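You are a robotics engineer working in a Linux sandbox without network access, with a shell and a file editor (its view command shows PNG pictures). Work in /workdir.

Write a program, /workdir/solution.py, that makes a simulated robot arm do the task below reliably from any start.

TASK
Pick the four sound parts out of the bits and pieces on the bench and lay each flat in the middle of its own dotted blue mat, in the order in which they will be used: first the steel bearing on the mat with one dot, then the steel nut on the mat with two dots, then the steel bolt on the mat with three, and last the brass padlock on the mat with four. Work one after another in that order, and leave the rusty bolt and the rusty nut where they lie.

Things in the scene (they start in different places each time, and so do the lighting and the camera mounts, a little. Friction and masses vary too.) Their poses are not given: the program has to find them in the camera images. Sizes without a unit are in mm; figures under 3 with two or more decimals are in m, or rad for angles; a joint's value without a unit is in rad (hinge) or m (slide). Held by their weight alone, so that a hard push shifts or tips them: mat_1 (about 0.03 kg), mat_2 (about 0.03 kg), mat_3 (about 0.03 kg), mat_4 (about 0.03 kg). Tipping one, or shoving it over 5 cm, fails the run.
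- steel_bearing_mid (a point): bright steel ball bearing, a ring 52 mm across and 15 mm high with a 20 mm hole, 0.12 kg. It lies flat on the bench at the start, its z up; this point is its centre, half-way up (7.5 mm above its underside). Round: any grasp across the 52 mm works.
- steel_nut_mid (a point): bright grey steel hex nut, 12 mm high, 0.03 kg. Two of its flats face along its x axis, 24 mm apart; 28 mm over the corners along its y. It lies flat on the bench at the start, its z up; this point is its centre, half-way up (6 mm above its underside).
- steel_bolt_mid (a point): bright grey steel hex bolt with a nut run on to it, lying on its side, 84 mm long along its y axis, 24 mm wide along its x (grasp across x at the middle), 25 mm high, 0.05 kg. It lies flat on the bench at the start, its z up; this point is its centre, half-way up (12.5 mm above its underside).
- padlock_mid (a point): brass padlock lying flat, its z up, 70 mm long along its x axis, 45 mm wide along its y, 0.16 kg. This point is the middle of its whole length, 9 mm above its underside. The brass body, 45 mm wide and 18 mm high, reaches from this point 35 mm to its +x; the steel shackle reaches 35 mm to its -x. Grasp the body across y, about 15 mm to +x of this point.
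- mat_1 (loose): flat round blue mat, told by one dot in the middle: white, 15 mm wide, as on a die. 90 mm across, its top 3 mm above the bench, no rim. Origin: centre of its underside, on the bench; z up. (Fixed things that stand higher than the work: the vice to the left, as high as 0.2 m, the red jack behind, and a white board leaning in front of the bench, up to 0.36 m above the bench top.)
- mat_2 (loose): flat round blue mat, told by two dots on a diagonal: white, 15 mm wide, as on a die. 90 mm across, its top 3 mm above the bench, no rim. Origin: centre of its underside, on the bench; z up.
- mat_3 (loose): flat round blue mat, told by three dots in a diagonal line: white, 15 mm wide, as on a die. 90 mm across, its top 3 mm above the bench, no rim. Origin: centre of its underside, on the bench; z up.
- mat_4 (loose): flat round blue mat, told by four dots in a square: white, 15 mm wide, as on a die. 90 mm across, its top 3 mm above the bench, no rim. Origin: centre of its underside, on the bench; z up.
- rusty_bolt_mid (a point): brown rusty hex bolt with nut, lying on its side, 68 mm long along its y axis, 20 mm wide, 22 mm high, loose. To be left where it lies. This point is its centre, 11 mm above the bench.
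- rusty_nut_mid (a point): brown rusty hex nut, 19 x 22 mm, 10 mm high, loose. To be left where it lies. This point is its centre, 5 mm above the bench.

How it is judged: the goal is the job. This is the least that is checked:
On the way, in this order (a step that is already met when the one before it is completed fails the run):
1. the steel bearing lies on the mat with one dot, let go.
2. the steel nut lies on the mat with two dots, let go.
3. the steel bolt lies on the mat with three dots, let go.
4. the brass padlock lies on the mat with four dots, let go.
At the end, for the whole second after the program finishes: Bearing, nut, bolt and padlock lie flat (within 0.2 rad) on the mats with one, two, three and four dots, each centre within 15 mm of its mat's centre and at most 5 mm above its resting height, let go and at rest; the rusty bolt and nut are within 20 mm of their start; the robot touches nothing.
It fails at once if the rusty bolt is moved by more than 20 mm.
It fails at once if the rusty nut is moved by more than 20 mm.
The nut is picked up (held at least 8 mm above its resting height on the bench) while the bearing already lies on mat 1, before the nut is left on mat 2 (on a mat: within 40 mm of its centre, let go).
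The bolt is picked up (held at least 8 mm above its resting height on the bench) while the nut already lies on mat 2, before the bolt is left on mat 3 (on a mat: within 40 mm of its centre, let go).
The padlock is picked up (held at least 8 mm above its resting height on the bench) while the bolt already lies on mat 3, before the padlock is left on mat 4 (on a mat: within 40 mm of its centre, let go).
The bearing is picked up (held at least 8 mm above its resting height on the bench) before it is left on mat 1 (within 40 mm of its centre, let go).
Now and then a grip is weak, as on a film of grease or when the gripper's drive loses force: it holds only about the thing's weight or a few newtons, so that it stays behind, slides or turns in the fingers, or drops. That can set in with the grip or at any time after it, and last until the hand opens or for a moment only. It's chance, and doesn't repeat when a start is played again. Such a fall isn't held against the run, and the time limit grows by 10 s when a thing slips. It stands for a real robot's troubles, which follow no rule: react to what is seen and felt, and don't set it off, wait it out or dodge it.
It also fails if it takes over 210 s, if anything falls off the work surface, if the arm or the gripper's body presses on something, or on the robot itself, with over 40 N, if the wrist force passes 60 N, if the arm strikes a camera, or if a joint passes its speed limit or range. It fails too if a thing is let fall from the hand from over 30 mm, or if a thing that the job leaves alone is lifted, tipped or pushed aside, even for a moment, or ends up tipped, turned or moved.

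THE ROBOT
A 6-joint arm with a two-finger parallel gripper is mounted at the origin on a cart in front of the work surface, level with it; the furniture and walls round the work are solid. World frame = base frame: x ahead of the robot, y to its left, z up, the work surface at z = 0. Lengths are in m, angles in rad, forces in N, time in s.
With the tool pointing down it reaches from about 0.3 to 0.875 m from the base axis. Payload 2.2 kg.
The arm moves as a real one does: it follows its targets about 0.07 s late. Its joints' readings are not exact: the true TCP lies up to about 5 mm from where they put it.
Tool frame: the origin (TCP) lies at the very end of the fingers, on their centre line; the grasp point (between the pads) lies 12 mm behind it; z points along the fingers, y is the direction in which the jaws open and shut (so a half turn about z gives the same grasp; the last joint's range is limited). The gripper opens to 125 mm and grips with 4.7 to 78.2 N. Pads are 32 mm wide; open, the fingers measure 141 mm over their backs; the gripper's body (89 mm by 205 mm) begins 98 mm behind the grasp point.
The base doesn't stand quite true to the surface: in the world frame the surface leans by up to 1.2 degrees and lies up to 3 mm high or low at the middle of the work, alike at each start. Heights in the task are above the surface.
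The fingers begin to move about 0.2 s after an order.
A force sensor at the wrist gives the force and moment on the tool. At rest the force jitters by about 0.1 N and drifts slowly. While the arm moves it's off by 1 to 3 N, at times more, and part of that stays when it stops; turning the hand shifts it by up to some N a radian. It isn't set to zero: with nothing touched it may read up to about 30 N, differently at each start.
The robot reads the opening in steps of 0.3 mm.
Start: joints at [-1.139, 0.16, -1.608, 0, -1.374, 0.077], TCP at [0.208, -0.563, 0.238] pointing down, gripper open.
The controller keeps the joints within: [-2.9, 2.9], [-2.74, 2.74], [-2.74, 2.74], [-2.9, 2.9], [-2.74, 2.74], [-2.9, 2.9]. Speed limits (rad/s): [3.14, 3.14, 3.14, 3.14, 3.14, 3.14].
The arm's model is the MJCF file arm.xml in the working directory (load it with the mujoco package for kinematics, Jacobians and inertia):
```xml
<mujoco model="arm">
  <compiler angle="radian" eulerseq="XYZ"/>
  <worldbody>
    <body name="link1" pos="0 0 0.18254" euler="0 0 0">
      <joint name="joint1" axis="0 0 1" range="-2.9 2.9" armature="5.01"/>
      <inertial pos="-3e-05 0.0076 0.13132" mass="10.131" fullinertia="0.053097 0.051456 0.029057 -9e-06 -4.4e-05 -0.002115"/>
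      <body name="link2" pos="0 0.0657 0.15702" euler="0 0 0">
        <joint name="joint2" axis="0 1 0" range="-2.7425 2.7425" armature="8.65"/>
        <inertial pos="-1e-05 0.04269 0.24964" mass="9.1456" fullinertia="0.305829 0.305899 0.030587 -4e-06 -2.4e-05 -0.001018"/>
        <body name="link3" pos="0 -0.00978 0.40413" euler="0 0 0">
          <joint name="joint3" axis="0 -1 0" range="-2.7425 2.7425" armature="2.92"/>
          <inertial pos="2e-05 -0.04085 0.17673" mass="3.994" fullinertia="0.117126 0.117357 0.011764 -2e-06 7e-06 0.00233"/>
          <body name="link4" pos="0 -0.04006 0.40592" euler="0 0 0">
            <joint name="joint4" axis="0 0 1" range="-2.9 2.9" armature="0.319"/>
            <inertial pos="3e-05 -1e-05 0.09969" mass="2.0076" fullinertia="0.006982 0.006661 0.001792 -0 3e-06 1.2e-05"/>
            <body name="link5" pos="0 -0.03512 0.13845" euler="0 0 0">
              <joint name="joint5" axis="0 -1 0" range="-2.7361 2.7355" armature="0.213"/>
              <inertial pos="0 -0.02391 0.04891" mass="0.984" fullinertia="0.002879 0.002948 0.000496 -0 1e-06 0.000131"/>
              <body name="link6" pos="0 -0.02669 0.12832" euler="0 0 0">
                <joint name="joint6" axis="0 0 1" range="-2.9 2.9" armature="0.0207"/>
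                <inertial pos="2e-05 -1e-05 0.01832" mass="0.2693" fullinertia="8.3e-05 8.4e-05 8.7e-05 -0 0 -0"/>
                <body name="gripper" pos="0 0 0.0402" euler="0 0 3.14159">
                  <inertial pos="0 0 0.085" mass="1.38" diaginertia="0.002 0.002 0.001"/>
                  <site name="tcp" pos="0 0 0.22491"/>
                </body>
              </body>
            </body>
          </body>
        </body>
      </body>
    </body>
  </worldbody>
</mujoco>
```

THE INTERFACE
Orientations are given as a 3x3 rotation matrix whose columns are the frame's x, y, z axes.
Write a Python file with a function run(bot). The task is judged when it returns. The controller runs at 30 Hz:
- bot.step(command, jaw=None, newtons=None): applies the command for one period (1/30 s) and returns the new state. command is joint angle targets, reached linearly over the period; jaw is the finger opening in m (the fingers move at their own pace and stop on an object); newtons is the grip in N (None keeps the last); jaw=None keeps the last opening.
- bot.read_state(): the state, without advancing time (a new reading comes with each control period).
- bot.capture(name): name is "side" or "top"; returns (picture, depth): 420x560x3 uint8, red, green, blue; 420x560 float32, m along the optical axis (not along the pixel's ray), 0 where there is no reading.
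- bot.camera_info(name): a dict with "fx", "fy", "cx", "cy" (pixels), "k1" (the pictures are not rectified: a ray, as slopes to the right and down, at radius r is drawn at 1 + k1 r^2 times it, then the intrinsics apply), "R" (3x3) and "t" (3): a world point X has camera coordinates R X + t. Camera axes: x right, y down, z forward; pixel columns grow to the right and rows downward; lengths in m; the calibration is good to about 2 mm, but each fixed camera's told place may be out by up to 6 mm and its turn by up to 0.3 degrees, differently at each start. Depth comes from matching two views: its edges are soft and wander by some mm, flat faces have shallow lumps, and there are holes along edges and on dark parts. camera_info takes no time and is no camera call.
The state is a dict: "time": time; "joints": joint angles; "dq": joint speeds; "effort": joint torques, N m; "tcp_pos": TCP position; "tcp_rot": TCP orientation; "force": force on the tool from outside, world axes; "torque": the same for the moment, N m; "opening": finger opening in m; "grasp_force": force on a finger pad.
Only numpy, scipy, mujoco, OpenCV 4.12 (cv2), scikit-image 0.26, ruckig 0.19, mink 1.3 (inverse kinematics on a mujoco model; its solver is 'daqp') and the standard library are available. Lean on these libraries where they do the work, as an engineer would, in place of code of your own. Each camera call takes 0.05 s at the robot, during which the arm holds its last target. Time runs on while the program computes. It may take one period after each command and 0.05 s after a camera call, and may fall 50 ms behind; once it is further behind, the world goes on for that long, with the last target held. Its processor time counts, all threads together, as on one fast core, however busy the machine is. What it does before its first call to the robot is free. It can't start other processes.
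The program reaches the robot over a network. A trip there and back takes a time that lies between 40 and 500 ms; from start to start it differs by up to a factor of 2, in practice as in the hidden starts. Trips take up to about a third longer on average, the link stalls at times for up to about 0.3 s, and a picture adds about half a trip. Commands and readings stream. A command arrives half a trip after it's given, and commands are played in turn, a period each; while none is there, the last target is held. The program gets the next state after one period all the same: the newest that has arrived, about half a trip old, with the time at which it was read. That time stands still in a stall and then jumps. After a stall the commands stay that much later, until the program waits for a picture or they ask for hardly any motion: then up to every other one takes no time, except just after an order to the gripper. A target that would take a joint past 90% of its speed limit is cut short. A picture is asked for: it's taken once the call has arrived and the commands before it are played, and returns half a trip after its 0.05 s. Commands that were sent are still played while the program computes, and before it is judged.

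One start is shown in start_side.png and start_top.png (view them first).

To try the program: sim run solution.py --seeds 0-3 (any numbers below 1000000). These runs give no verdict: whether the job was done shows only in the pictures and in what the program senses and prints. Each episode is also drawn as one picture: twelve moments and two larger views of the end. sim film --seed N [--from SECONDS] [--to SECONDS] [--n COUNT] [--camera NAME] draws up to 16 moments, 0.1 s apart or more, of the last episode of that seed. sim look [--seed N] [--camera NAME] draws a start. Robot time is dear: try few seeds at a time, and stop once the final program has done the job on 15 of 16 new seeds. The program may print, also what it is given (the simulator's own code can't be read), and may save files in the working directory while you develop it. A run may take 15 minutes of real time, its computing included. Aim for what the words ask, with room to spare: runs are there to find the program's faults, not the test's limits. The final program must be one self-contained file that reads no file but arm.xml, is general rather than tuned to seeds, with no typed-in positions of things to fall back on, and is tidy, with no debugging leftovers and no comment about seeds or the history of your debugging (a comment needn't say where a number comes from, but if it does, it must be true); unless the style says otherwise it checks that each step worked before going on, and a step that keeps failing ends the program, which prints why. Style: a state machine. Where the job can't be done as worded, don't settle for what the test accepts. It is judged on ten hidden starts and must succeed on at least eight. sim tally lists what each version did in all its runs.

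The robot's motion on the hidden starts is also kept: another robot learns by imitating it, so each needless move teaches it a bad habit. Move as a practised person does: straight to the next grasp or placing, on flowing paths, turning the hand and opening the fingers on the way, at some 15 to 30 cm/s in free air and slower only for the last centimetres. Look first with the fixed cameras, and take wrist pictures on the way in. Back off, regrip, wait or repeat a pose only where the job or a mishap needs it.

View /workdir/start_side.png

View /workdir/start_top.png

```bash
cd /workdir; ls -la; sim --help; nproc; python -V
```

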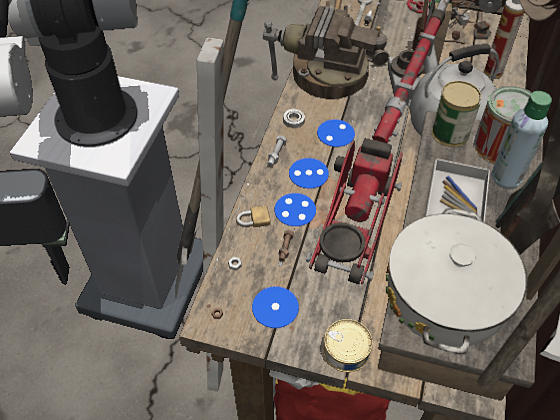

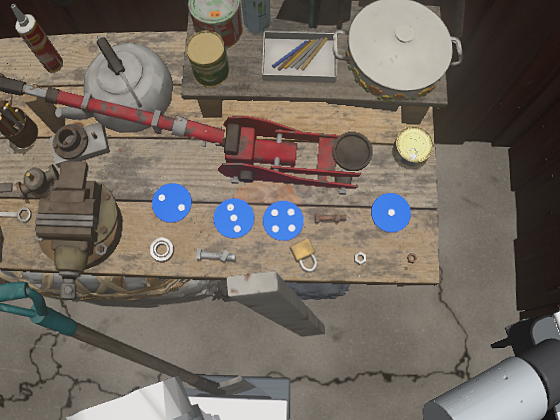

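```text
total 772
drwxr-xr-x  3 agent agent   4096 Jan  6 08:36 .
drwxr-xr-x 23 root  root    4096 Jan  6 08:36 ..
-rw-r--r--  1 agent agent   2096 Jan  1  1970 arm.xml
drwxr-xr-x  2 agent agent   4096 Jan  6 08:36 pics
-rw-r--r--  1 agent agent 395649 Jan  1  1970 start_side.png
-rw-r--r--  1 agent agent 374117 Jan  1  1970 start_top.png
usage: sim [-h] {run,look,film,tally} ...

positional arguments:
  {run,look,film,tally}

options:
  -h, --help            show this help message and exit
4
Python 3.13.15
```

```bash
cd /workdir; sim run --help; sim look --help; sim film --help; ls pics; mkdir -p data; cat > probe.py <<'E'
import numpy as np, pickle, time, os
def run(bot):
    s=bot.read_state()
    d={'s':s}
    for n in ('top','side'):
        d[n]=[bot.capture(n) for _ in range(2)]
        d[n+'_info']=bot.camera_info(n)
        print(bot.read_state()['time'])
    print(s,d['top_info'],d['side_info'])
    k=len(os.listdir('data'))
    pickle.dump(d,open(f'data/p{k}_{os.getpid()}.pkl','wb'))
E
sim run probe.py --seeds 0-3; ls data pics
```

```text
usage: sim run [-h] [--seeds SEEDS] [--film] program

positional arguments:
  program

options:
  -h, --help     show this help message and exit
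  --seeds SEEDS
  --film
usage: sim look [-h] [--seed SEED] [--camera CAMERA]

options:
  -h, --help       show this help message and exit
  --seed SEED
  --camera CAMERA
usage: sim film [-h] [--seed SEED] [--from START] [--to STOP] [--n N]
                [--camera CAMERA]

options:
  -h, --help       show this help message and exit
  --seed SEED
  --from START
  --to STOP
  --n N
  --camera CAMERA
seed 0: ran (3.6 s)
  peaks (forces smoothed over 0.04 s; joint_speed as a share of its limit): {'wrist_N': 0.86, 'joint_speed': 0.0}
  printed:
    0.9833
    2.1083
    {'time': 0.0, 'joints': array([-1.13918032,  0.16622443, -1.61773333,  0.00241731, -1.37385151,
            0.07664158]), 'dq': array([ 1.23537591e-04,  6.11275315e-03, -1.16282114e-02,  1.36583731e-03,
           -3.74623010e-03, -5.27875660e-05]), 'effort': array([-2.08551614e-01, -3.94199803e+01,  3.00554315e+01, -1.87014841e+00,
           -6.08524893e-02,  1.24606626e-02]), 'tcp_pos': array([ 0.20697955, -0.55699973,  0.22943455]), 'tcp_rot': array([[ 0.34706695, -0.93782892, -0.00463031],
           [-0.93769783, -0.34709605,  0.01571991],
           [-0.01634975, -0.00111403, -0.99986571]]), 'force': array([  5.38846861,  10.16268669, -17.01012742]), 'torque': array([ 0.32818006, -0.02167627,  0.09234345]), 'grasp_force': 0.0, 'opening': 0.12494899999999999} {'fx': 623.4065172037239, 'fy': 623.4065172037239, 'cx': 279.1003735798089, 'cy': 215.21808159080152, 'k1': -0.28524320337272036, 'R': array([[ 0.00258226, -0.99998687, -0.0044266 ],
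           [-0.9815973 , -0.00168948, -0.19095521],
           [ 0.19094522,  0.00483823, -0.98158877]]), 't': array([-0.13138839,  0.52559573,  1.25591022])} {'fx': 632.1019744445592, 'fy': 632.1019744445592, 'cx': 282.46320249971274, 'cy': 200.9366374151582, 'k1': -0.04003120524116513, 'R': array([[ 0.96926274,  0.24576114, -0.01145457],
           [ 0.18184623, -0.74699251, -0.63947958],
           [-0.16571571,  0.61774076, -0.76872275]]), 't': array([-0.45122203, -0.1808315 ,  1.51900341])}
seed 1: ran (3.02 s)
  peaks (forces smoothed over 0.04 s; joint_speed as a share of its limit): {'wrist_N': 0.86, 'joint_speed': 0.0}
  printed:
    0.7333
    1.5917
    {'time': 0.0, 'joints': array([-1.13915401,  0.16624854, -1.61777001,  0.00239113, -1.37384408,
            0.07671115]), 'dq': array([-0.0008639 ,  0.00680882, -0.01141761,  0.00190069, -0.00099851,
            0.00119313]), 'effort': array([-2.01280741e-01, -3.94639472e+01,  3.00720261e+01, -1.86516910e+00,
           -2.38017374e-02,  3.02723135e-02]), 'tcp_pos': array([ 0.20697746, -0.55698212,  0.2294025 ]), 'tcp_rot': array([[ 0.3470308 , -0.93784207, -0.00467638],
           [-0.93771031, -0.34706062,  0.01575752],
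           [-0.01640105, -0.00108326, -0.99986491]]), 'force': array([ 1.4598088 , -9.82666946, -4.39002242]), 'torque': array([0.03348269, 0.00552017, 0.01815863]), 'grasp_force': 0.0, 'opening': 0.12494899999999999} {'fx': 623.4065172037239, 'fy': 623.4065172037239, 'cx': 279.1003735798089, 'cy': 215.21808159080152, 'k1': -0.28524320337272036, 'R': array([[-1.90611942e-02, -9.99812891e-01, -3.29466815e-03],
           [-9.85804200e-01,  1.93437127e-02, -1.66780995e-01],
           [ 1.66813519e-01,  6.88527815e-05, -9.85988461e-01]]), 't': array([-0.13756654,  0.49665164,  1.26333659])} {'fx': 632.1019744445592, 'fy': 632.1019744445592, 'cx': 282.46320249971274, 'cy': 200.9366374151582, 'k1': -0.04003120524116513, 'R': array([[ 0.96132944,  0.27537099, -0.00406398],
           [ 0.21356938, -0.75473239, -0.62029601],
           [-0.17387875,  0.59544087, -0.78435728]]), 't': array([-0.442827  , -0.2169308 ,  1.53822312])}
seed 2: ran (3.31 s)
  peaks (forces smoothed over 0.04 s; joint_speed as a share of its limit): {'wrist_N': 0.86, 'joint_speed': 0.0}
  printed:
    0.8333
    1.85
    {'time': 0.0, 'joints': array([-1.13911861,  0.16624944, -1.61775309,  0.00241486, -1.37387269,
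            0.07673225]), 'dq': array([-0.00104196,  0.00591731, -0.00929024,  0.00247531, -0.0016904 ,
           -0.00110274]), 'effort': array([-2.08431164e-01, -3.94935023e+01,  3.00541212e+01, -1.87081682e+00,
           -5.78101255e-02, -2.51029765e-02]), 'tcp_pos': array([ 0.20700423, -0.55696818,  0.22940963]), 'tcp_rot': array([[ 0.34703982, -0.93783881, -0.00466105],
           [-0.93770672, -0.34706936,  0.01577852],
           [-0.01641542, -0.00110508, -0.99986465]]), 'force': array([ -0.40461585,  -3.6308789 , -14.63443259]), 'torque': array([ 0.08734411, -0.21815257,  0.0535411 ]), 'grasp_force': 0.0, 'opening': 0.12494899999999999} {'fx': 623.4065172037239, 'fy': 623.4065172037239, 'cx': 279.1003735798089, 'cy': 215.21808159080152, 'k1': -0.28524320337272036, 'R': array([[-0.02896091, -0.99946693, -0.01507074],
           [-0.98207645,  0.03125973, -0.18587272],
           [ 0.18624474,  0.00941757, -0.98245825]]), 't': array([-0.12682424,  0.51478689,  1.28558268])} {'fx': 632.1019744445592, 'fy': 632.1019744445592, 'cx': 282.46320249971274, 'cy': 200.9366374151582, 'k1': -0.04003120524116513, 'R': array([[ 0.96925799,  0.2460006 , -0.0047589 ],
           [ 0.18449576, -0.73944974, -0.64743757],
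           [-0.162789  ,  0.62665604, -0.76210364]]), 't': array([-0.47979548, -0.15959591,  1.53631304])}
seed 3: ran (3.54 s)
  peaks (forces smoothed over 0.04 s; joint_speed as a share of its limit): {'wrist_N': 0.86, 'joint_speed': 0.0}
  printed:
    0.95
    2.0583
    {'time': 0.0, 'joints': array([-1.13914412,  0.1662447 , -1.61777936,  0.00241187, -1.37380868,
            0.07669729]), 'dq': array([-0.00127712,  0.00727055, -0.010042  ,  0.00275955, -0.0028377 ,
           -0.00076741]), 'effort': array([-2.36493776e-01, -3.95431577e+01,  3.00465675e+01, -1.83320064e+00,
           -4.19881751e-02, -5.75918311e-03]), 'tcp_pos': array([ 0.20699414, -0.55698519,  0.22939839]), 'tcp_rot': array([[ 0.34704939, -0.93783535, -0.00464557],
           [-0.93770393, -0.34707872,  0.01573883],
           [-0.01637281, -0.00110598, -0.99986534]]), 'force': array([4.83888684, 0.08154007, 0.64915994]), 'torque': array([-0.01410366, -0.061461  ,  0.04659385]), 'grasp_force': 0.0, 'opening': 0.12494899999999999} {'fx': 623.4065172037239, 'fy': 623.4065172037239, 'cx': 279.1003735798089, 'cy': 215.21808159080152, 'k1': -0.28524320337272036, 'R': array([[-0.01231011, -0.99985496, -0.01176935],
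           [-0.98470161,  0.01416785, -0.17367216],
           [ 0.17381371,  0.00945137, -0.98473319]]), 't': array([-0.13599697,  0.51042753,  1.28430901])} {'fx': 632.1019744445592, 'fy': 632.1019744445592, 'cx': 282.46320249971274, 'cy': 200.9366374151582, 'k1': -0.04003120524116513, 'R': array([[ 0.96631868,  0.25651862,  0.02064967],
           [ 0.2108126 , -0.74300715, -0.63521526],
           [-0.14760169,  0.61817358, -0.77205904]]), 't': array([-0.47158785, -0.19472349,  1.52294952])}
4 run
data:
p0_933.pkl
p1_928.pkl
p2_929.pkl
p3_931.pkl

pics:
```

```bash
cd /workdir; cat > ortho.py <<'E'
import numpy as np, cv2, pickle, glob, sys
def proj(info,X):
    c=X@info['R'].T+info['t']; u=c[...,:2]/c[...,2:]; u=u*(1+info['k1']*(u**2).sum(-1,keepdims=True))
    return np.stack([u[...,0]*info['fx']+info['cx'],u[...,1]*info['fy']+info['cy']],-1)
def cloud(info,d):
    v,u=np.mgrid[:420,:560]; p=np.stack([(u-info['cx'])/info['fx'],(v-info['cy'])/info['fy']],-1); q=p.copy()
    for _ in range(20): q=p/(1+info['k1']*(q**2).sum(-1,keepdims=True))
    c=np.concatenate([q,np.ones((420,560,1))],-1)*d[...,None]
    return (c-info['t'])@info['R']
def ortho(info,img,z=0,res=.0007,x=(.3,.75),y=(-.55,.4)):
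    X,Y=np.meshgrid(np.arange(x[1],x[0],-res),np.arange(y[1],y[0],-res),indexing='ij')
    p=proj(info,np.stack([X,Y,X*0+z],-1)).astype(np.float32)
    return cv2.remap(img,p[...,0],p[...,1],cv2.INTER_CUBIC)
if __name__=='__main__':
  for i,f in enumerate(sorted(glob.glob('data/p*.pkl'))):
    d=pickle.load(open(f,'rb')); rows=[]
    for n in ('top','side'):
        img,dep=d[n][0]; I=d[n+'_info']; P=cloud(I,dep)
        h=cv2.applyColorMap(np.clip((P[...,2]+.015)/.05*255,0,255).astype(np.uint8),cv2.COLORMAP_JET); h[dep==0]=0
        rows.append(np.vstack([ortho(I,img[...,::-1].copy(),x=(.38,.7)),ortho(I,h,x=(.38,.7))]))
    cv2.imwrite(f'o{i}.png',np.vstack(rows))
E
python ortho.py; ls . pics; sim tally
```

View /workdir/o0.png

View /workdir/o1.png

```text
.:
arm.xml
data
o0.png
o1.png
o2.png
o3.png
ortho.py
pics
probe.py
start_side.png
start_top.png

pics:
version 1, probe.py: 4 runs, on seeds 0-3; peak wrist force 1 N, highest fall 0 mm, largest shift of a thing to be left alone 0 mm
The program as it stands hasn't run.
```

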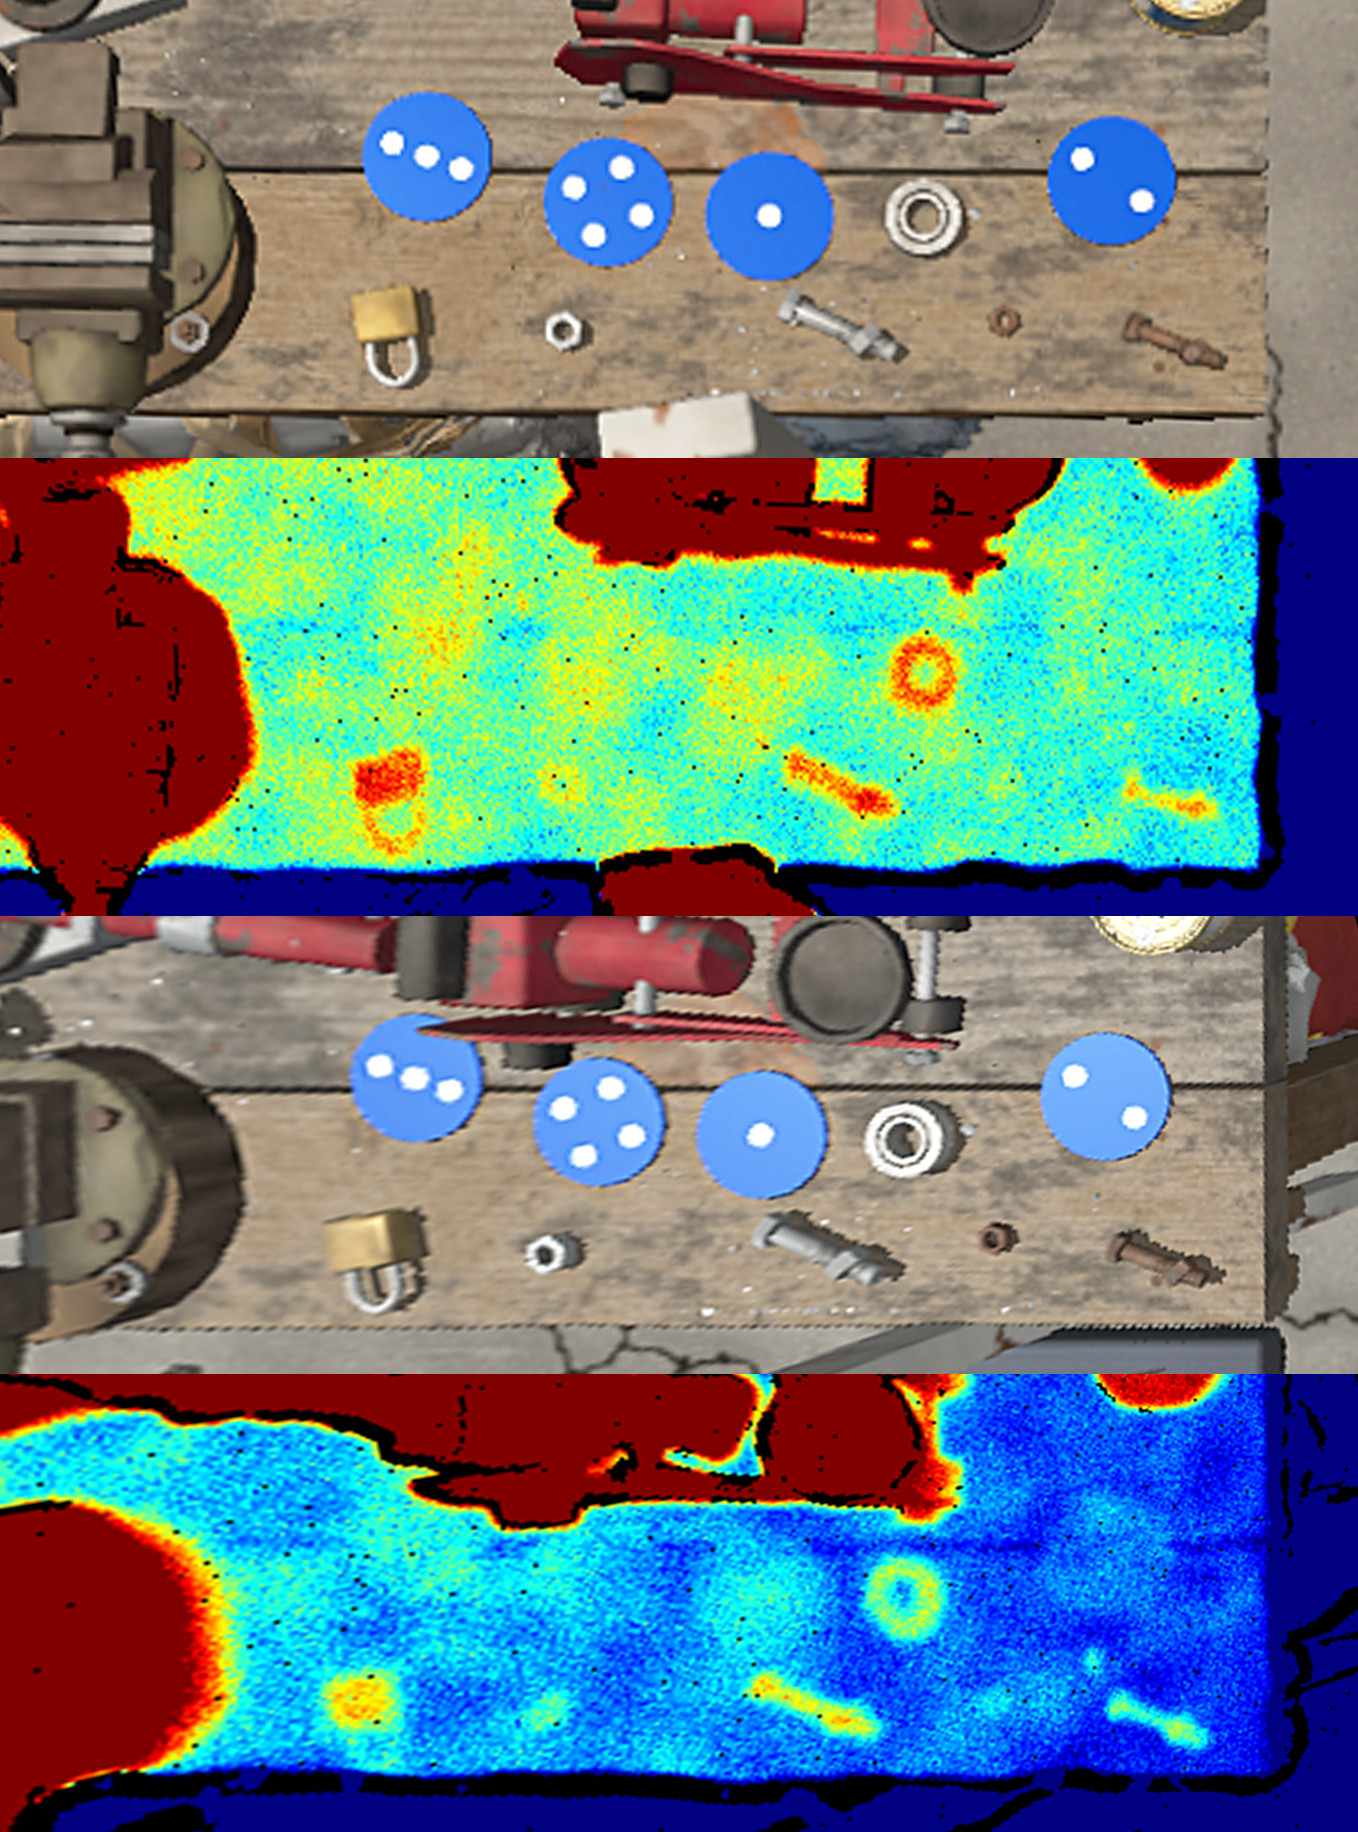

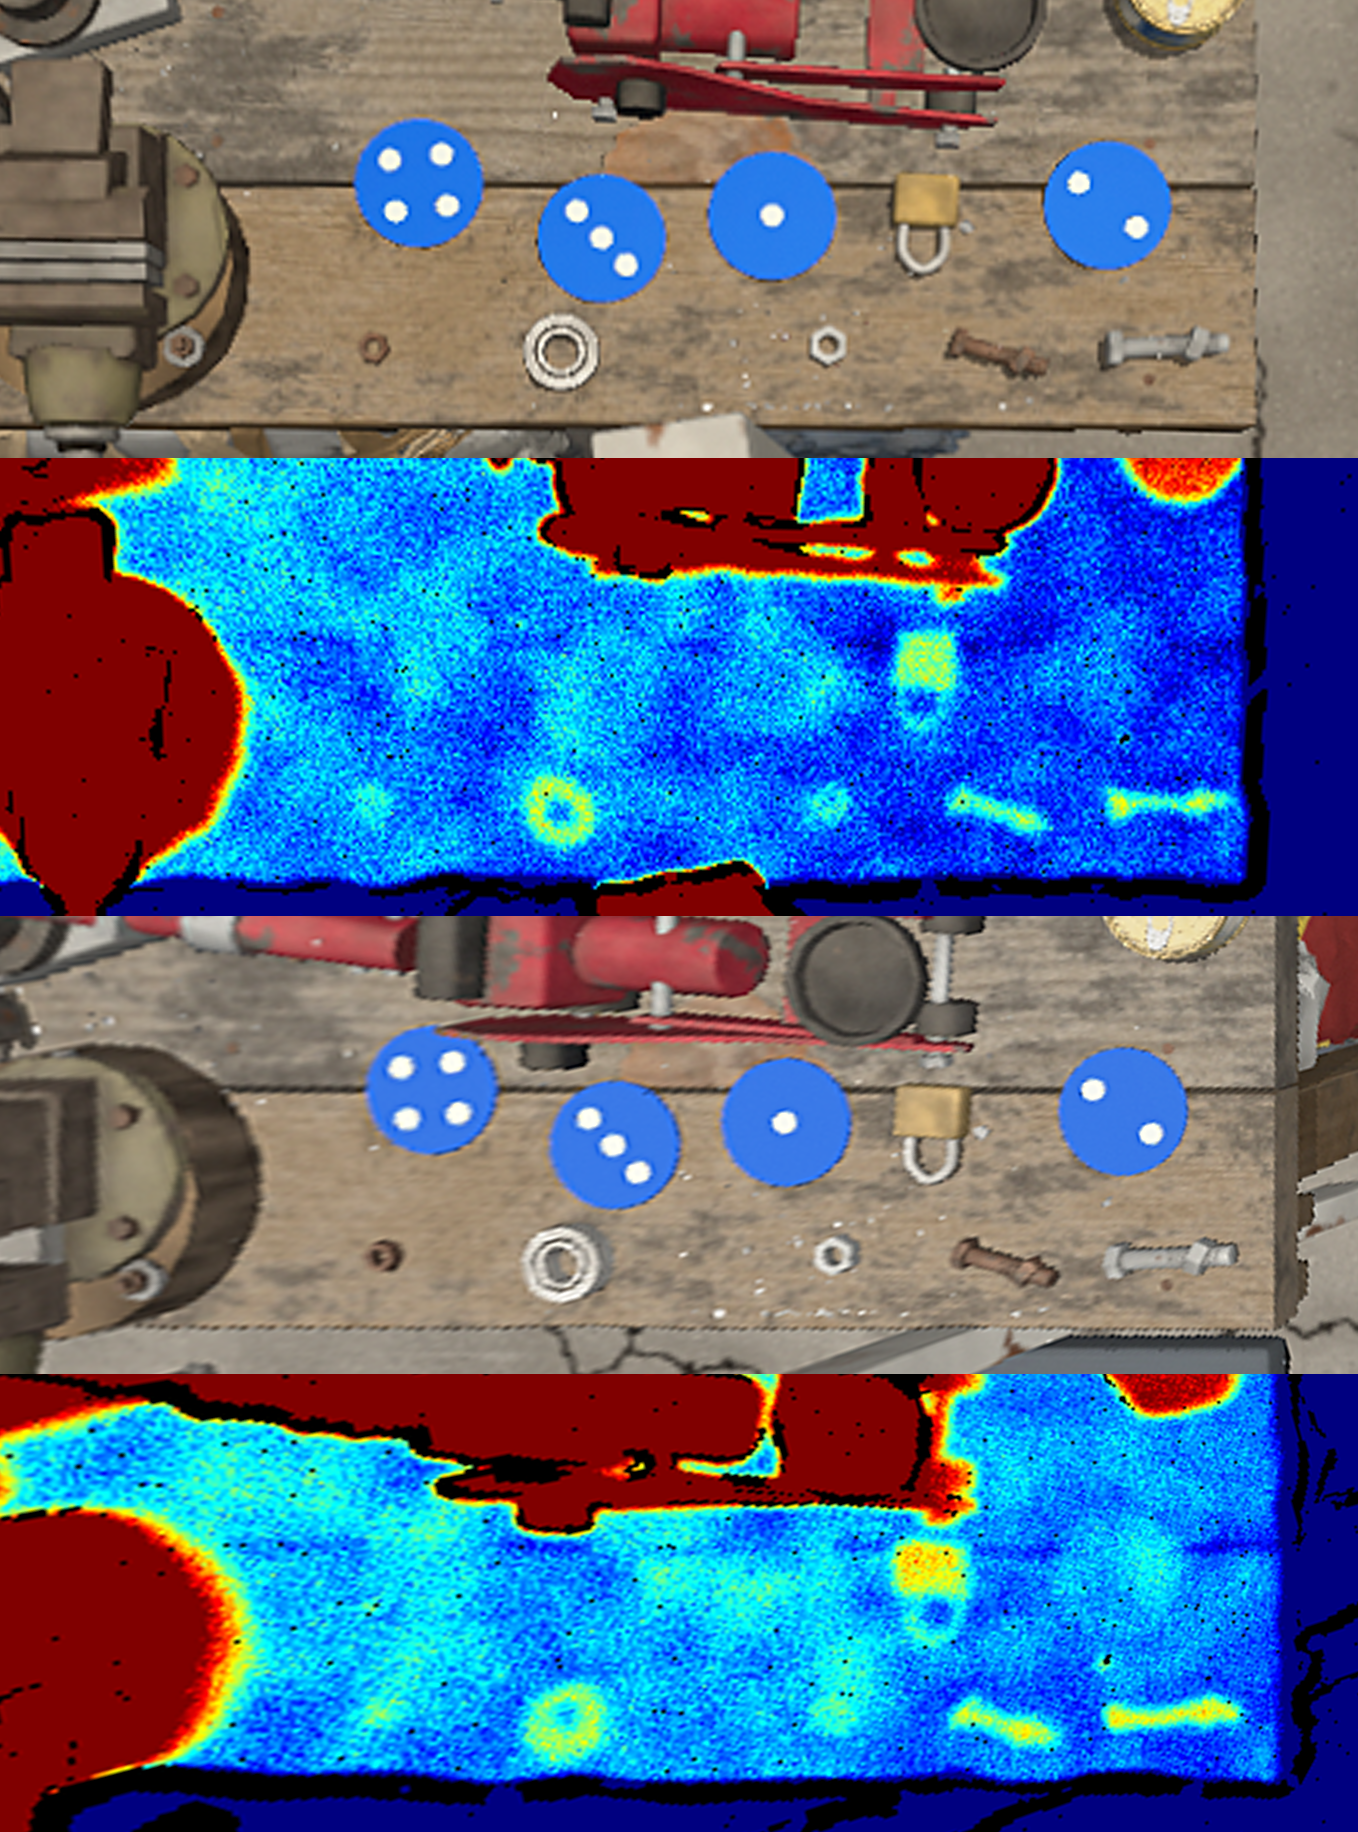

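```bash
cd /workdir; cat > obs.py <<'E'
from ortho import *
out=[]
for f in sorted(glob.glob('data/p*.pkl')):
    d=pickle.load(open(f,'rb'))
    P=np.vstack([cloud(d[n+'_info'],d[n][0][1])[d[n][0][1]>0] for n in('top','side')])
    for n in ('top','side'): I=d[n+'_info']; print(n,-I['R'].T@I['t'])
    m=(P[:,0]>.2)&(P[:,0]<.46)&(abs(P[:,1]+.1)<.2)&(P[:,2]>.03)
    for z in np.arange(.03,.42,.06):
        q=P[m&(P[:,2]>z)&(P[:,2]<z+.06)]
        if len(q)>5: print(round(z,2),len(q),np.percentile(q,[1,99],axis=0).round(3).T.tolist())
    H=np.zeros((300,500),np.float32)-1
    i=((.85-P[:,0])/.002).astype(int); j=((.45-P[:,1])/.002).astype(int); k=(i>=0)&(i<300)&(j>=0)&(j<500)
    np.maximum.at(H,(i[k],j[k]),P[k,2])
    im=cv2.applyColorMap(np.clip(H/.4*255,0,255).astype(np.uint8),cv2.COLORMAP_JET); im[H<-.03]=0
    out.append(im)
im=cv2.resize(out[0],None,fx=3,fy=3,interpolation=0)
for x in np.arange(.3,.85,.1): cv2.line(im,(0,int((.85-x)*1500)),(1500,int((.85-x)*1500)),(255,255,255)); cv2.putText(im,f'{x:.1f}',(0,int((.85-x)*1500)),0,.6,(255,255,255))
for y in np.arange(-.5,.45,.1): cv2.line(im,(int((.45-y)*1500),0),(int((.45-y)*1500),900),(255,255,255)); cv2.putText(im,f'{y:.1f}',(int((.45-y)*1500),890),0,.6,(255,255,255))
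cv2.imwrite('h.png',im)
E
python obs.py; for s in 4 5 6 7 8 9; do sim look --seed $s --camera top; done; ls pics; sim look --camera foo
```

View /workdir/h.png

```text
top [ 0.26245412 -0.1549558   1.35680481]
side [ 0.74458523 -0.96272302  1.06521807]
0.03 514 [[0.312, 0.457], [-0.205, -0.04], [0.031, 0.089]]
0.09 632 [[0.316, 0.377], [-0.171, -0.034], [0.09, 0.149]]
0.15 687 [[0.337, 0.379], [-0.163, -0.039], [0.151, 0.209]]
0.21 759 [[0.34, 0.381], [-0.155, -0.062], [0.211, 0.27]]
0.27 921 [[0.341, 0.382], [-0.147, -0.051], [0.271, 0.329]]
0.33 1445 [[0.343, 0.38], [-0.137, -0.059], [0.331, 0.368]]
top [ 0.27623746 -0.14723487  1.32801412]
side [ 0.73949672 -0.95770391  1.07015555]
0.03 520 [[0.248, 0.407], [-0.183, 0.069], [0.031, 0.089]]
0.09 587 [[0.302, 0.393], [-0.173, 0.084], [0.09, 0.149]]
0.15 686 [[0.314, 0.383], [-0.167, -0.012], [0.151, 0.21]]
0.21 762 [[0.332, 0.381], [-0.161, -0.048], [0.211, 0.269]]
0.27 881 [[0.333, 0.38], [-0.15, -0.034], [0.27, 0.33]]
0.33 1533 [[0.336, 0.381], [-0.141, -0.055], [0.331, 0.358]]
top [ 0.27771415 -0.15534739  1.35174817]
side [ 0.72154423 -0.96515704  1.06185375]
0.03 519 [[0.331, 0.414], [-0.183, -0.023], [0.031, 0.09]]
0.09 595 [[0.284, 0.38], [-0.173, 0.0], [0.091, 0.149]]
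0.15 595 [[0.32, 0.376], [-0.165, 0.044], [0.151, 0.21]]
0.21 699 [[0.336, 0.379], [-0.157, -0.047], [0.211, 0.269]]
0.27 855 [[0.336, 0.382], [-0.15, -0.049], [0.271, 0.33]]
0.33 1475 [[0.338, 0.381], [-0.141, -0.061], [0.331, 0.364]]
top [ 0.27645257 -0.13657507  1.332571  ]
side [ 0.72195895 -0.96253726  1.04688587]
0.03 443 [[0.263, 0.418], [-0.178, 0.026], [0.031, 0.09]]
0.09 502 [[0.301, 0.372], [-0.17, -0.063], [0.091, 0.149]]
0.15 607 [[0.305, 0.372], [-0.165, -0.055], [0.151, 0.209]]
0.21 664 [[0.333, 0.374], [-0.156, -0.066], [0.211, 0.27]]
0.27 834 [[0.332, 0.377], [-0.147, -0.052], [0.271, 0.329]]
0.33 1569 [[0.342, 0.38], [-0.138, -0.061], [0.331, 0.369]]
picture: /workdir/pics/look_1.png
picture: /workdir/pics/look_2.png
picture: /workdir/pics/look_3.png
picture: /workdir/pics/look_4.png
picture: /workdir/pics/look_5.png
picture: /workdir/pics/look_6.png
look_1.png
look_2.png
look_3.png
look_4.png
look_5.png
look_6.png
refused: cameras: side, top
```

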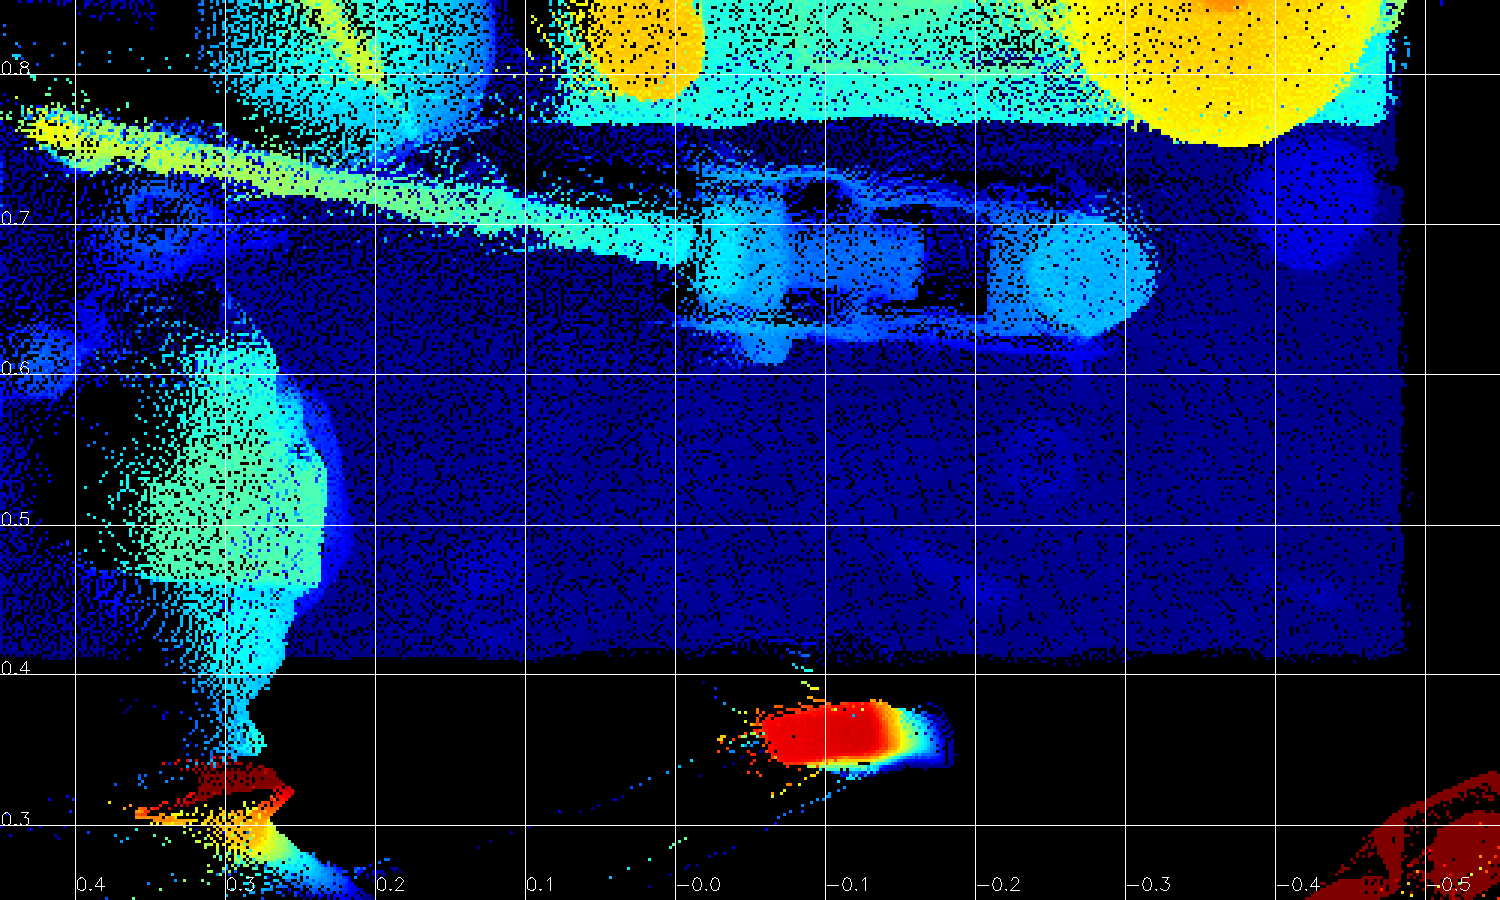

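```bash
cd /workdir; for s in 10 11 12 13 14 15 16 17 18 19 20 21 22 23 24 25 26 27; do sim look --seed $s --camera top >/dev/null; done; python -c "
import cv2,numpy as np
ims=[cv2.imread(f'pics/look_{i}.png') for i in range(1,25)];print(ims[0].shape)
ims=[i[150:310,60:470] for i in ims]
cv2.imwrite('m.png',np.vstack([np.hstack(ims[i:i+4]) for i in range(0,24,4)]))"
```

View /workdir/m.png

```text
(420, 560, 3)
[ WARN:0@0.072] global loadsave.cpp:275 findDecoder imread_('pics/look_7.png'): can't open/read file: check file path/integrity
Traceback (most recent call last):
  File "<string>", line 4, in <module>
    ims=[i[150:310,60:470] for i in ims]
         ~^^^^^^^^^^^^^^^^
TypeError: 'NoneType' object is not subscriptable
```

```text
The path /workdir/m.png does not exist. Please provide a valid path.
```

```bash
cd /workdir; ls pics; sim look --seed 10 --camera top; ls -la pics
```

```text
look_1.png
look_10.png
look_11.png
look_12.png
look_13.png
look_14.png
look_15.png
look_16.png
look_17.png
look_18.png
look_19.png
look_2.png
look_20.png
look_21.png
look_22.png
look_23.png
look_24.png
look_25.png
look_3.png
look_4.png
look_5.png
look_6.png
look_8.png
look_9.png
picture: /workdir/pics/look_26.png
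total 9540
drwxr-xr-x 2 agent agent   4096 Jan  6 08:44 .
drwxr-xr-x 4 agent agent   4096 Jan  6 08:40 ..
-rw-r--r-- 1 agent agent 394287 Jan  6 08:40 look_1.png
-rw-r--r-- 1 agent agent 394071 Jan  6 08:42 look_10.png
-rw-r--r-- 1 agent agent 381295 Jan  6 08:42 look_11.png
-rw-r--r-- 1 agent agent 392343 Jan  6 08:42 look_12.png
-rw-r--r-- 1 agent agent 385107 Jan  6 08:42 look_13.png
-rw-r--r-- 1 agent agent 396669 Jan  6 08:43 look_14.png
-rw-r--r-- 1 agent agent 373419 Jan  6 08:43 look_15.png
-rw-r--r-- 1 agent agent 390811 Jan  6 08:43 look_16.png
-rw-r--r-- 1 agent agent 384203 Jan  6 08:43 look_17.png
-rw-r--r-- 1 agent agent 378138 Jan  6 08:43 look_18.png
-rw-r--r-- 1 agent agent 386349 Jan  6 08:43 look_19.png
-rw-r--r-- 1 agent agent 395234 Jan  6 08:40 look_2.png
-rw-r--r-- 1 agent agent 397161 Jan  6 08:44 look_20.png
-rw-r--r-- 1 agent agent 382392 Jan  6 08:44 look_21.png
-rw-r--r-- 1 agent agent 390820 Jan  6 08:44 look_22.png
-rw-r--r-- 1 agent agent 383423 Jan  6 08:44 look_23.png
-rw-r--r-- 1 agent agent 384951 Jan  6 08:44 look_24.png
-rw-r--r-- 1 agent agent 390344 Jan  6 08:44 look_25.png
-rw-r--r-- 1 agent agent 385816 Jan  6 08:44 look_26.png
-rw-r--r-- 1 agent agent 379447 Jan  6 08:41 look_3.png
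-rw-r--r-- 1 agent agent 384245 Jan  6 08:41 look_4.png
-rw-r--r-- 1 agent agent 400230 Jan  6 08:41 look_5.png
-rw-r--r-- 1 agent agent 399760 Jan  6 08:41 look_6.png
-rw-r--r-- 1 agent agent 385816 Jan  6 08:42 look_8.png
-rw-r--r-- 1 agent agent 390083 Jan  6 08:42 look_9.png
```

```bash
cd /workdir; python -c "
import cv2,numpy as np
ims=[cv2.imread(f'pics/look_{i}.png') for i in range(1,26) if i!=7]
ims=[i[150:310,60:470] for i in ims]
cv2.imwrite('m.png',np.vstack([np.hstack(ims[i:i+4]) for i in range(0,24,4)]))"
```

View /workdir/m.png

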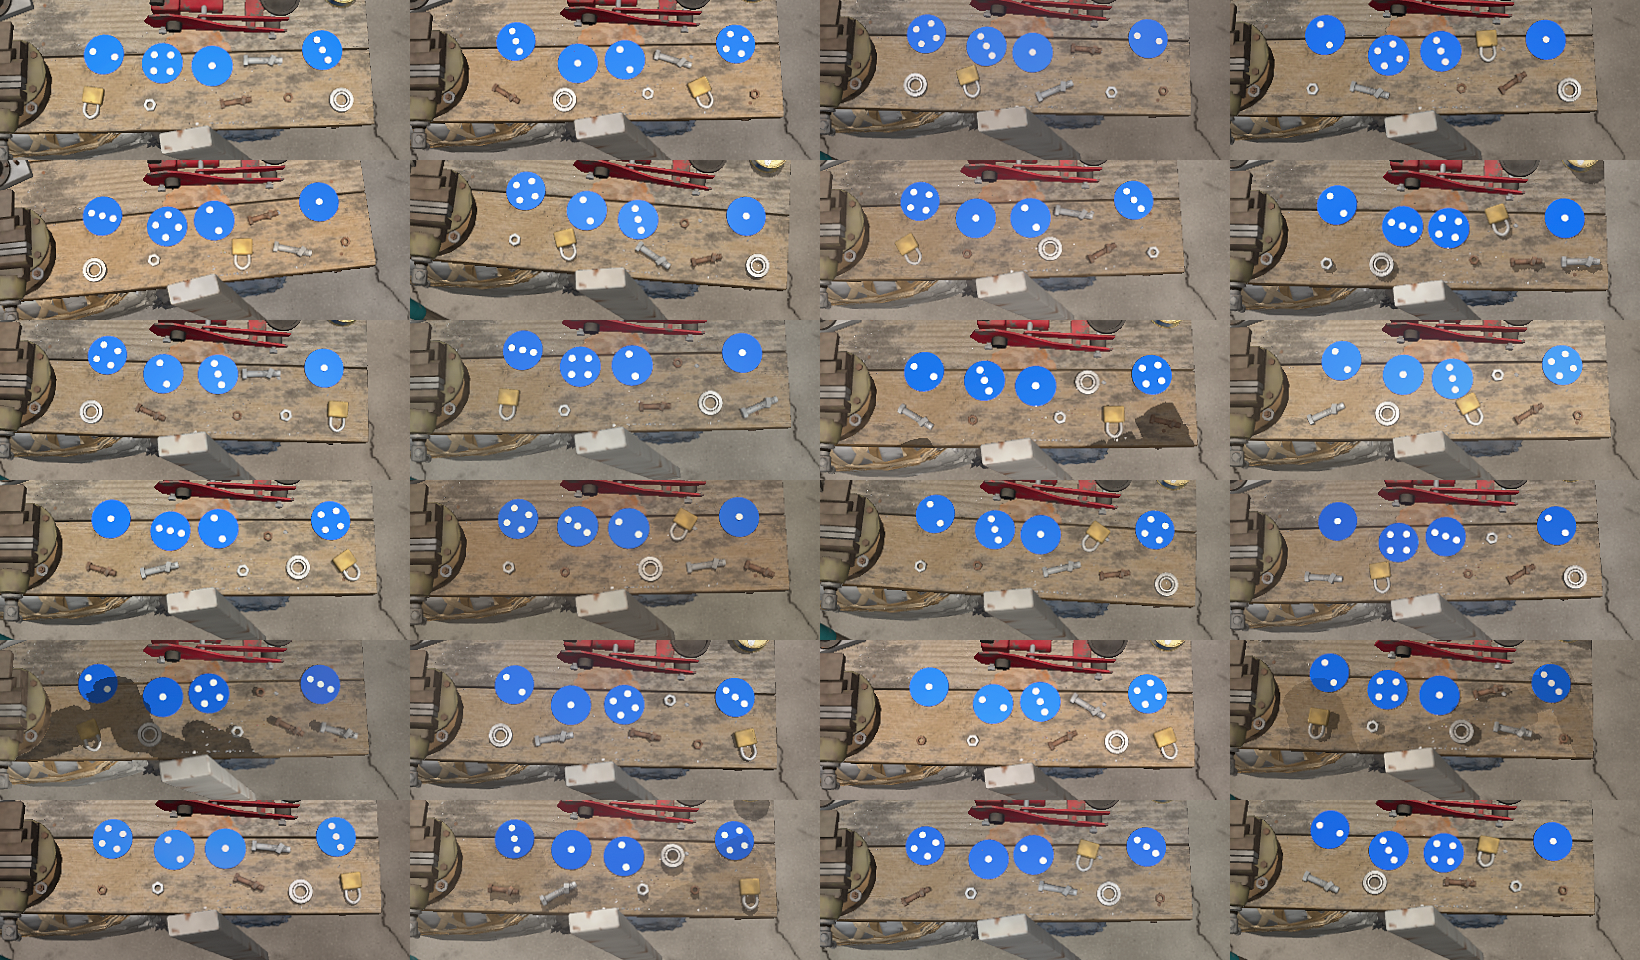

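```bash
cd /workdir; cat > probe2.py <<'E'
import numpy as np, pickle, os, mujoco
from scipy.spatial.transform import Rotation as Ro
m=mujoco.MjModel.from_xml_path('arm.xml'); d=mujoco.MjData(m)
def fk(q):
    d.qpos[:]=q; mujoco.mj_kinematics(m,d); mujoco.mj_comPos(m,d); return d.site_xpos[0].copy(), d.site_xmat[0].reshape(3,3).copy()
def ik(p,R,q):
    q=q.copy(); J=np.zeros((6,6))
    for _ in range(20):
        a,B=fk(q); e=np.r_[p-a,Ro.from_matrix(R@B.T).as_rotvec()]
        if abs(e).max()<1e-6: break
        mujoco.mj_jacSite(m,d,J[:3],J[3:],0); q+=np.linalg.solve(J,e)
    return q
def down(a): return Ro.from_euler('z',a).as_matrix()@np.diag([1.,-1,-1])
def run(bot):
    D={'log':[],'caps':[]}
    for n in ('top','side'):
        D[n]=[bot.capture(n)]; D[n+'_info']=bot.camera_info(n)
    S={'q':np.array([-1.139,0.16,-1.608,0,-1.374,0.077])}
    def step(q,**k):
        S['q']=q; s=bot.step(q,**k); D['log'].append((q.copy(),s)); return s
    def move(p,a,v=.25,**k):
        p0,R0=fk(S['q']); w=Ro.from_matrix(down(a)@R0.T).as_rotvec()
        n=int(30*max(1.5*np.linalg.norm(p-p0)/v,np.linalg.norm(w),.5))
        for i in range(1,n+1):
            u=i/n;u=u*u*(3-2*u); step(ik(p0+(p-p0)*u,Ro.from_rotvec(w*u).as_matrix()@R0,S['q']),**k)
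    def hold(n,**k):
        for _ in range(n): s=step(S['q'],**k)
        return s
    def cap():
        s=hold(15); D['caps'].append((s,bot.capture('top'),bot.capture('side')))
    move(np.array([.5,-.355,.12]),-np.pi/2); cap()
    move(np.array([.5,-.355,.08]),0,jaw=.06); cap()
    for x,y in ((.5,-.355),(.48,-.09),(.5,.065),(.6,.19-.0)):
        if x>.55: x,y=.585,-.31
        move(np.array([x,y,.07]),0,jaw=0.0,newtons=10)
        move(np.array([x,y,.022]),0); s=hold(15); f0=s['force'][2]
        print('cmd',x,y,.022,'read',s['tcp_pos'])
        z=.022; i0=len(D['log'])
        while z>-.015:
            z-=.008/30; s=step(ik(np.array([x,y,z]),down(0),S['q']))
            if s['force'][2]-f0>4: break
        s=hold(12); print('touch',z,s['tcp_pos'],s['force'][2]-f0)
        for q,s in D['log'][i0:]:
            if s['force'][2]-f0>1.5: print('   first',s['tcp_pos'],s['force'][2]-f0); break
        if y==-.355: cap()
        move(np.array([x,y,.07]),0)
    pickle.dump(D,open(f'data/q{os.getpid()}.pkl','wb')); print(os.getpid())
E
sim run probe2.py --seeds 0-1; sim run probe2.py --seeds 20
```

```text
seed 0: ran (38.71 s)
  peaks (forces smoothed over 0.04 s; joint_speed as a share of its limit): {'wrist_N': 43.86, 'joint_speed': 0.47}
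  printed:
    cmd 0.5 -0.355 0.022 read [ 0.49868758 -0.35424491  0.02024075]
    touch -0.00786666666666664 [ 0.50025924 -0.35508497 -0.00349936] 23.65614193861844
       first [ 0.50006515 -0.35495294 -0.00340086] 2.7660596826902406
    cmd 0.48 -0.09 0.022 read [ 0.47792406 -0.089844    0.02005779]
    touch -0.0057333333333333064 [ 0.48016179 -0.08999651 -0.00176023] 33.11454414023002
       first [ 0.47857225 -0.08990286  0.02055525] 1.8401036623564018
    cmd 0.5 0.065 0.022 read [0.49805858 0.06455861 0.02853516]
    touch -0.005999999999999973 [ 0.50014459  0.06486311 -0.00065489] 32.03041781337413
       first [0.50057406 0.06499228 0.01877698] 1.5734409518721897
    cmd 0.585 -0.31 0.022 read [ 0.58317396 -0.30892714  0.02254675]
    touch -0.00706666666666664 [ 0.58518697 -0.3101759  -0.00303708] 20.823848529460737
       first [ 0.58419346 -0.30952747  0.02072407] 1.9071509377024576
    1335
seed 1: ran (36.9 s)
  peaks (forces smoothed over 0.04 s; joint_speed as a share of its limit): {'wrist_N': 28.5, 'joint_speed': 0.48}
  printed:
    cmd 0.5 -0.355 0.022 read [ 0.49935862 -0.35479759  0.02112347]
    touch -0.006799999999999974 [ 0.50021272 -0.3551348  -0.00346769] 21.10957098137318
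       first [ 0.50000236 -0.35499786 -0.00337523] 2.949570993330248
    cmd 0.48 -0.09 0.022 read [ 0.47969451 -0.08999962  0.02127017]
    touch -0.004933333333333306 [ 0.48017707 -0.08995883 -0.00173494] 27.997947112589216
       first [ 0.48000633 -0.08995755 -0.00163683] 1.7689075647191812
    cmd 0.5 0.065 0.022 read [0.49960387 0.06482599 0.02133583]
    touch -0.0033333333333333054 [ 0.50017022  0.06488777 -0.00062745] 22.892874183917616
       first [ 0.50004549  0.064846   -0.00054164] 4.997117697686332
    cmd 0.585 -0.31 0.022 read [ 0.58462932 -0.30966765  0.02126098]
    touch -0.006533333333333307 [ 0.58518489 -0.31022357 -0.00302195] 19.075908644781325
       first [ 0.58493829 -0.31012433 -0.00291309] 3.325601270344856
    1334
seed 0 drawn, picture: /workdir/pics/film_6_0.png
seed 1 drawn, picture: /workdir/pics/film_6_1.png
2 run
seed 20: ran (39.33 s)
  peaks (forces smoothed over 0.04 s; joint_speed as a share of its limit): {'wrist_N': 35.84, 'joint_speed': 0.48}
  printed:
    cmd 0.5 -0.355 0.022 read [ 0.49811326 -0.35375008  0.02049143]
    touch -0.007599999999999974 [ 0.50029103 -0.3550866  -0.00345242] 22.35095798999553
       first [ 0.49942525 -0.35451611  0.02079281] 1.8341974223587858
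    cmd 0.48 -0.09 0.022 read [ 0.47777093 -0.08990853  0.01999743]
    touch -0.0057333333333333064 [ 0.48017956 -0.09001819 -0.00174439] 29.662995215688465
       first [ 0.47908336 -0.09002713  0.02088323] 1.8869836893797753
    cmd 0.5 0.065 0.022 read [0.49789901 0.06444293 0.02001792]
    touch -0.004933333333333306 [ 0.50013325  0.06491445 -0.0006588 ] 31.82799570257608
       first [0.49915236 0.06475813 0.02092701] 1.922442335545237
    cmd 0.585 -0.31 0.022 read [ 0.5829787  -0.30902211  0.01974217]
    touch -0.008399999999999973 [ 0.5851542  -0.31021067 -0.00303633] 20.18579152318998
       first [ 0.58485275 -0.3097652   0.02133164] 1.9472642125630397
    1369
seed 20 drawn, picture: /workdir/pics/film_7_20.png
1 run
```

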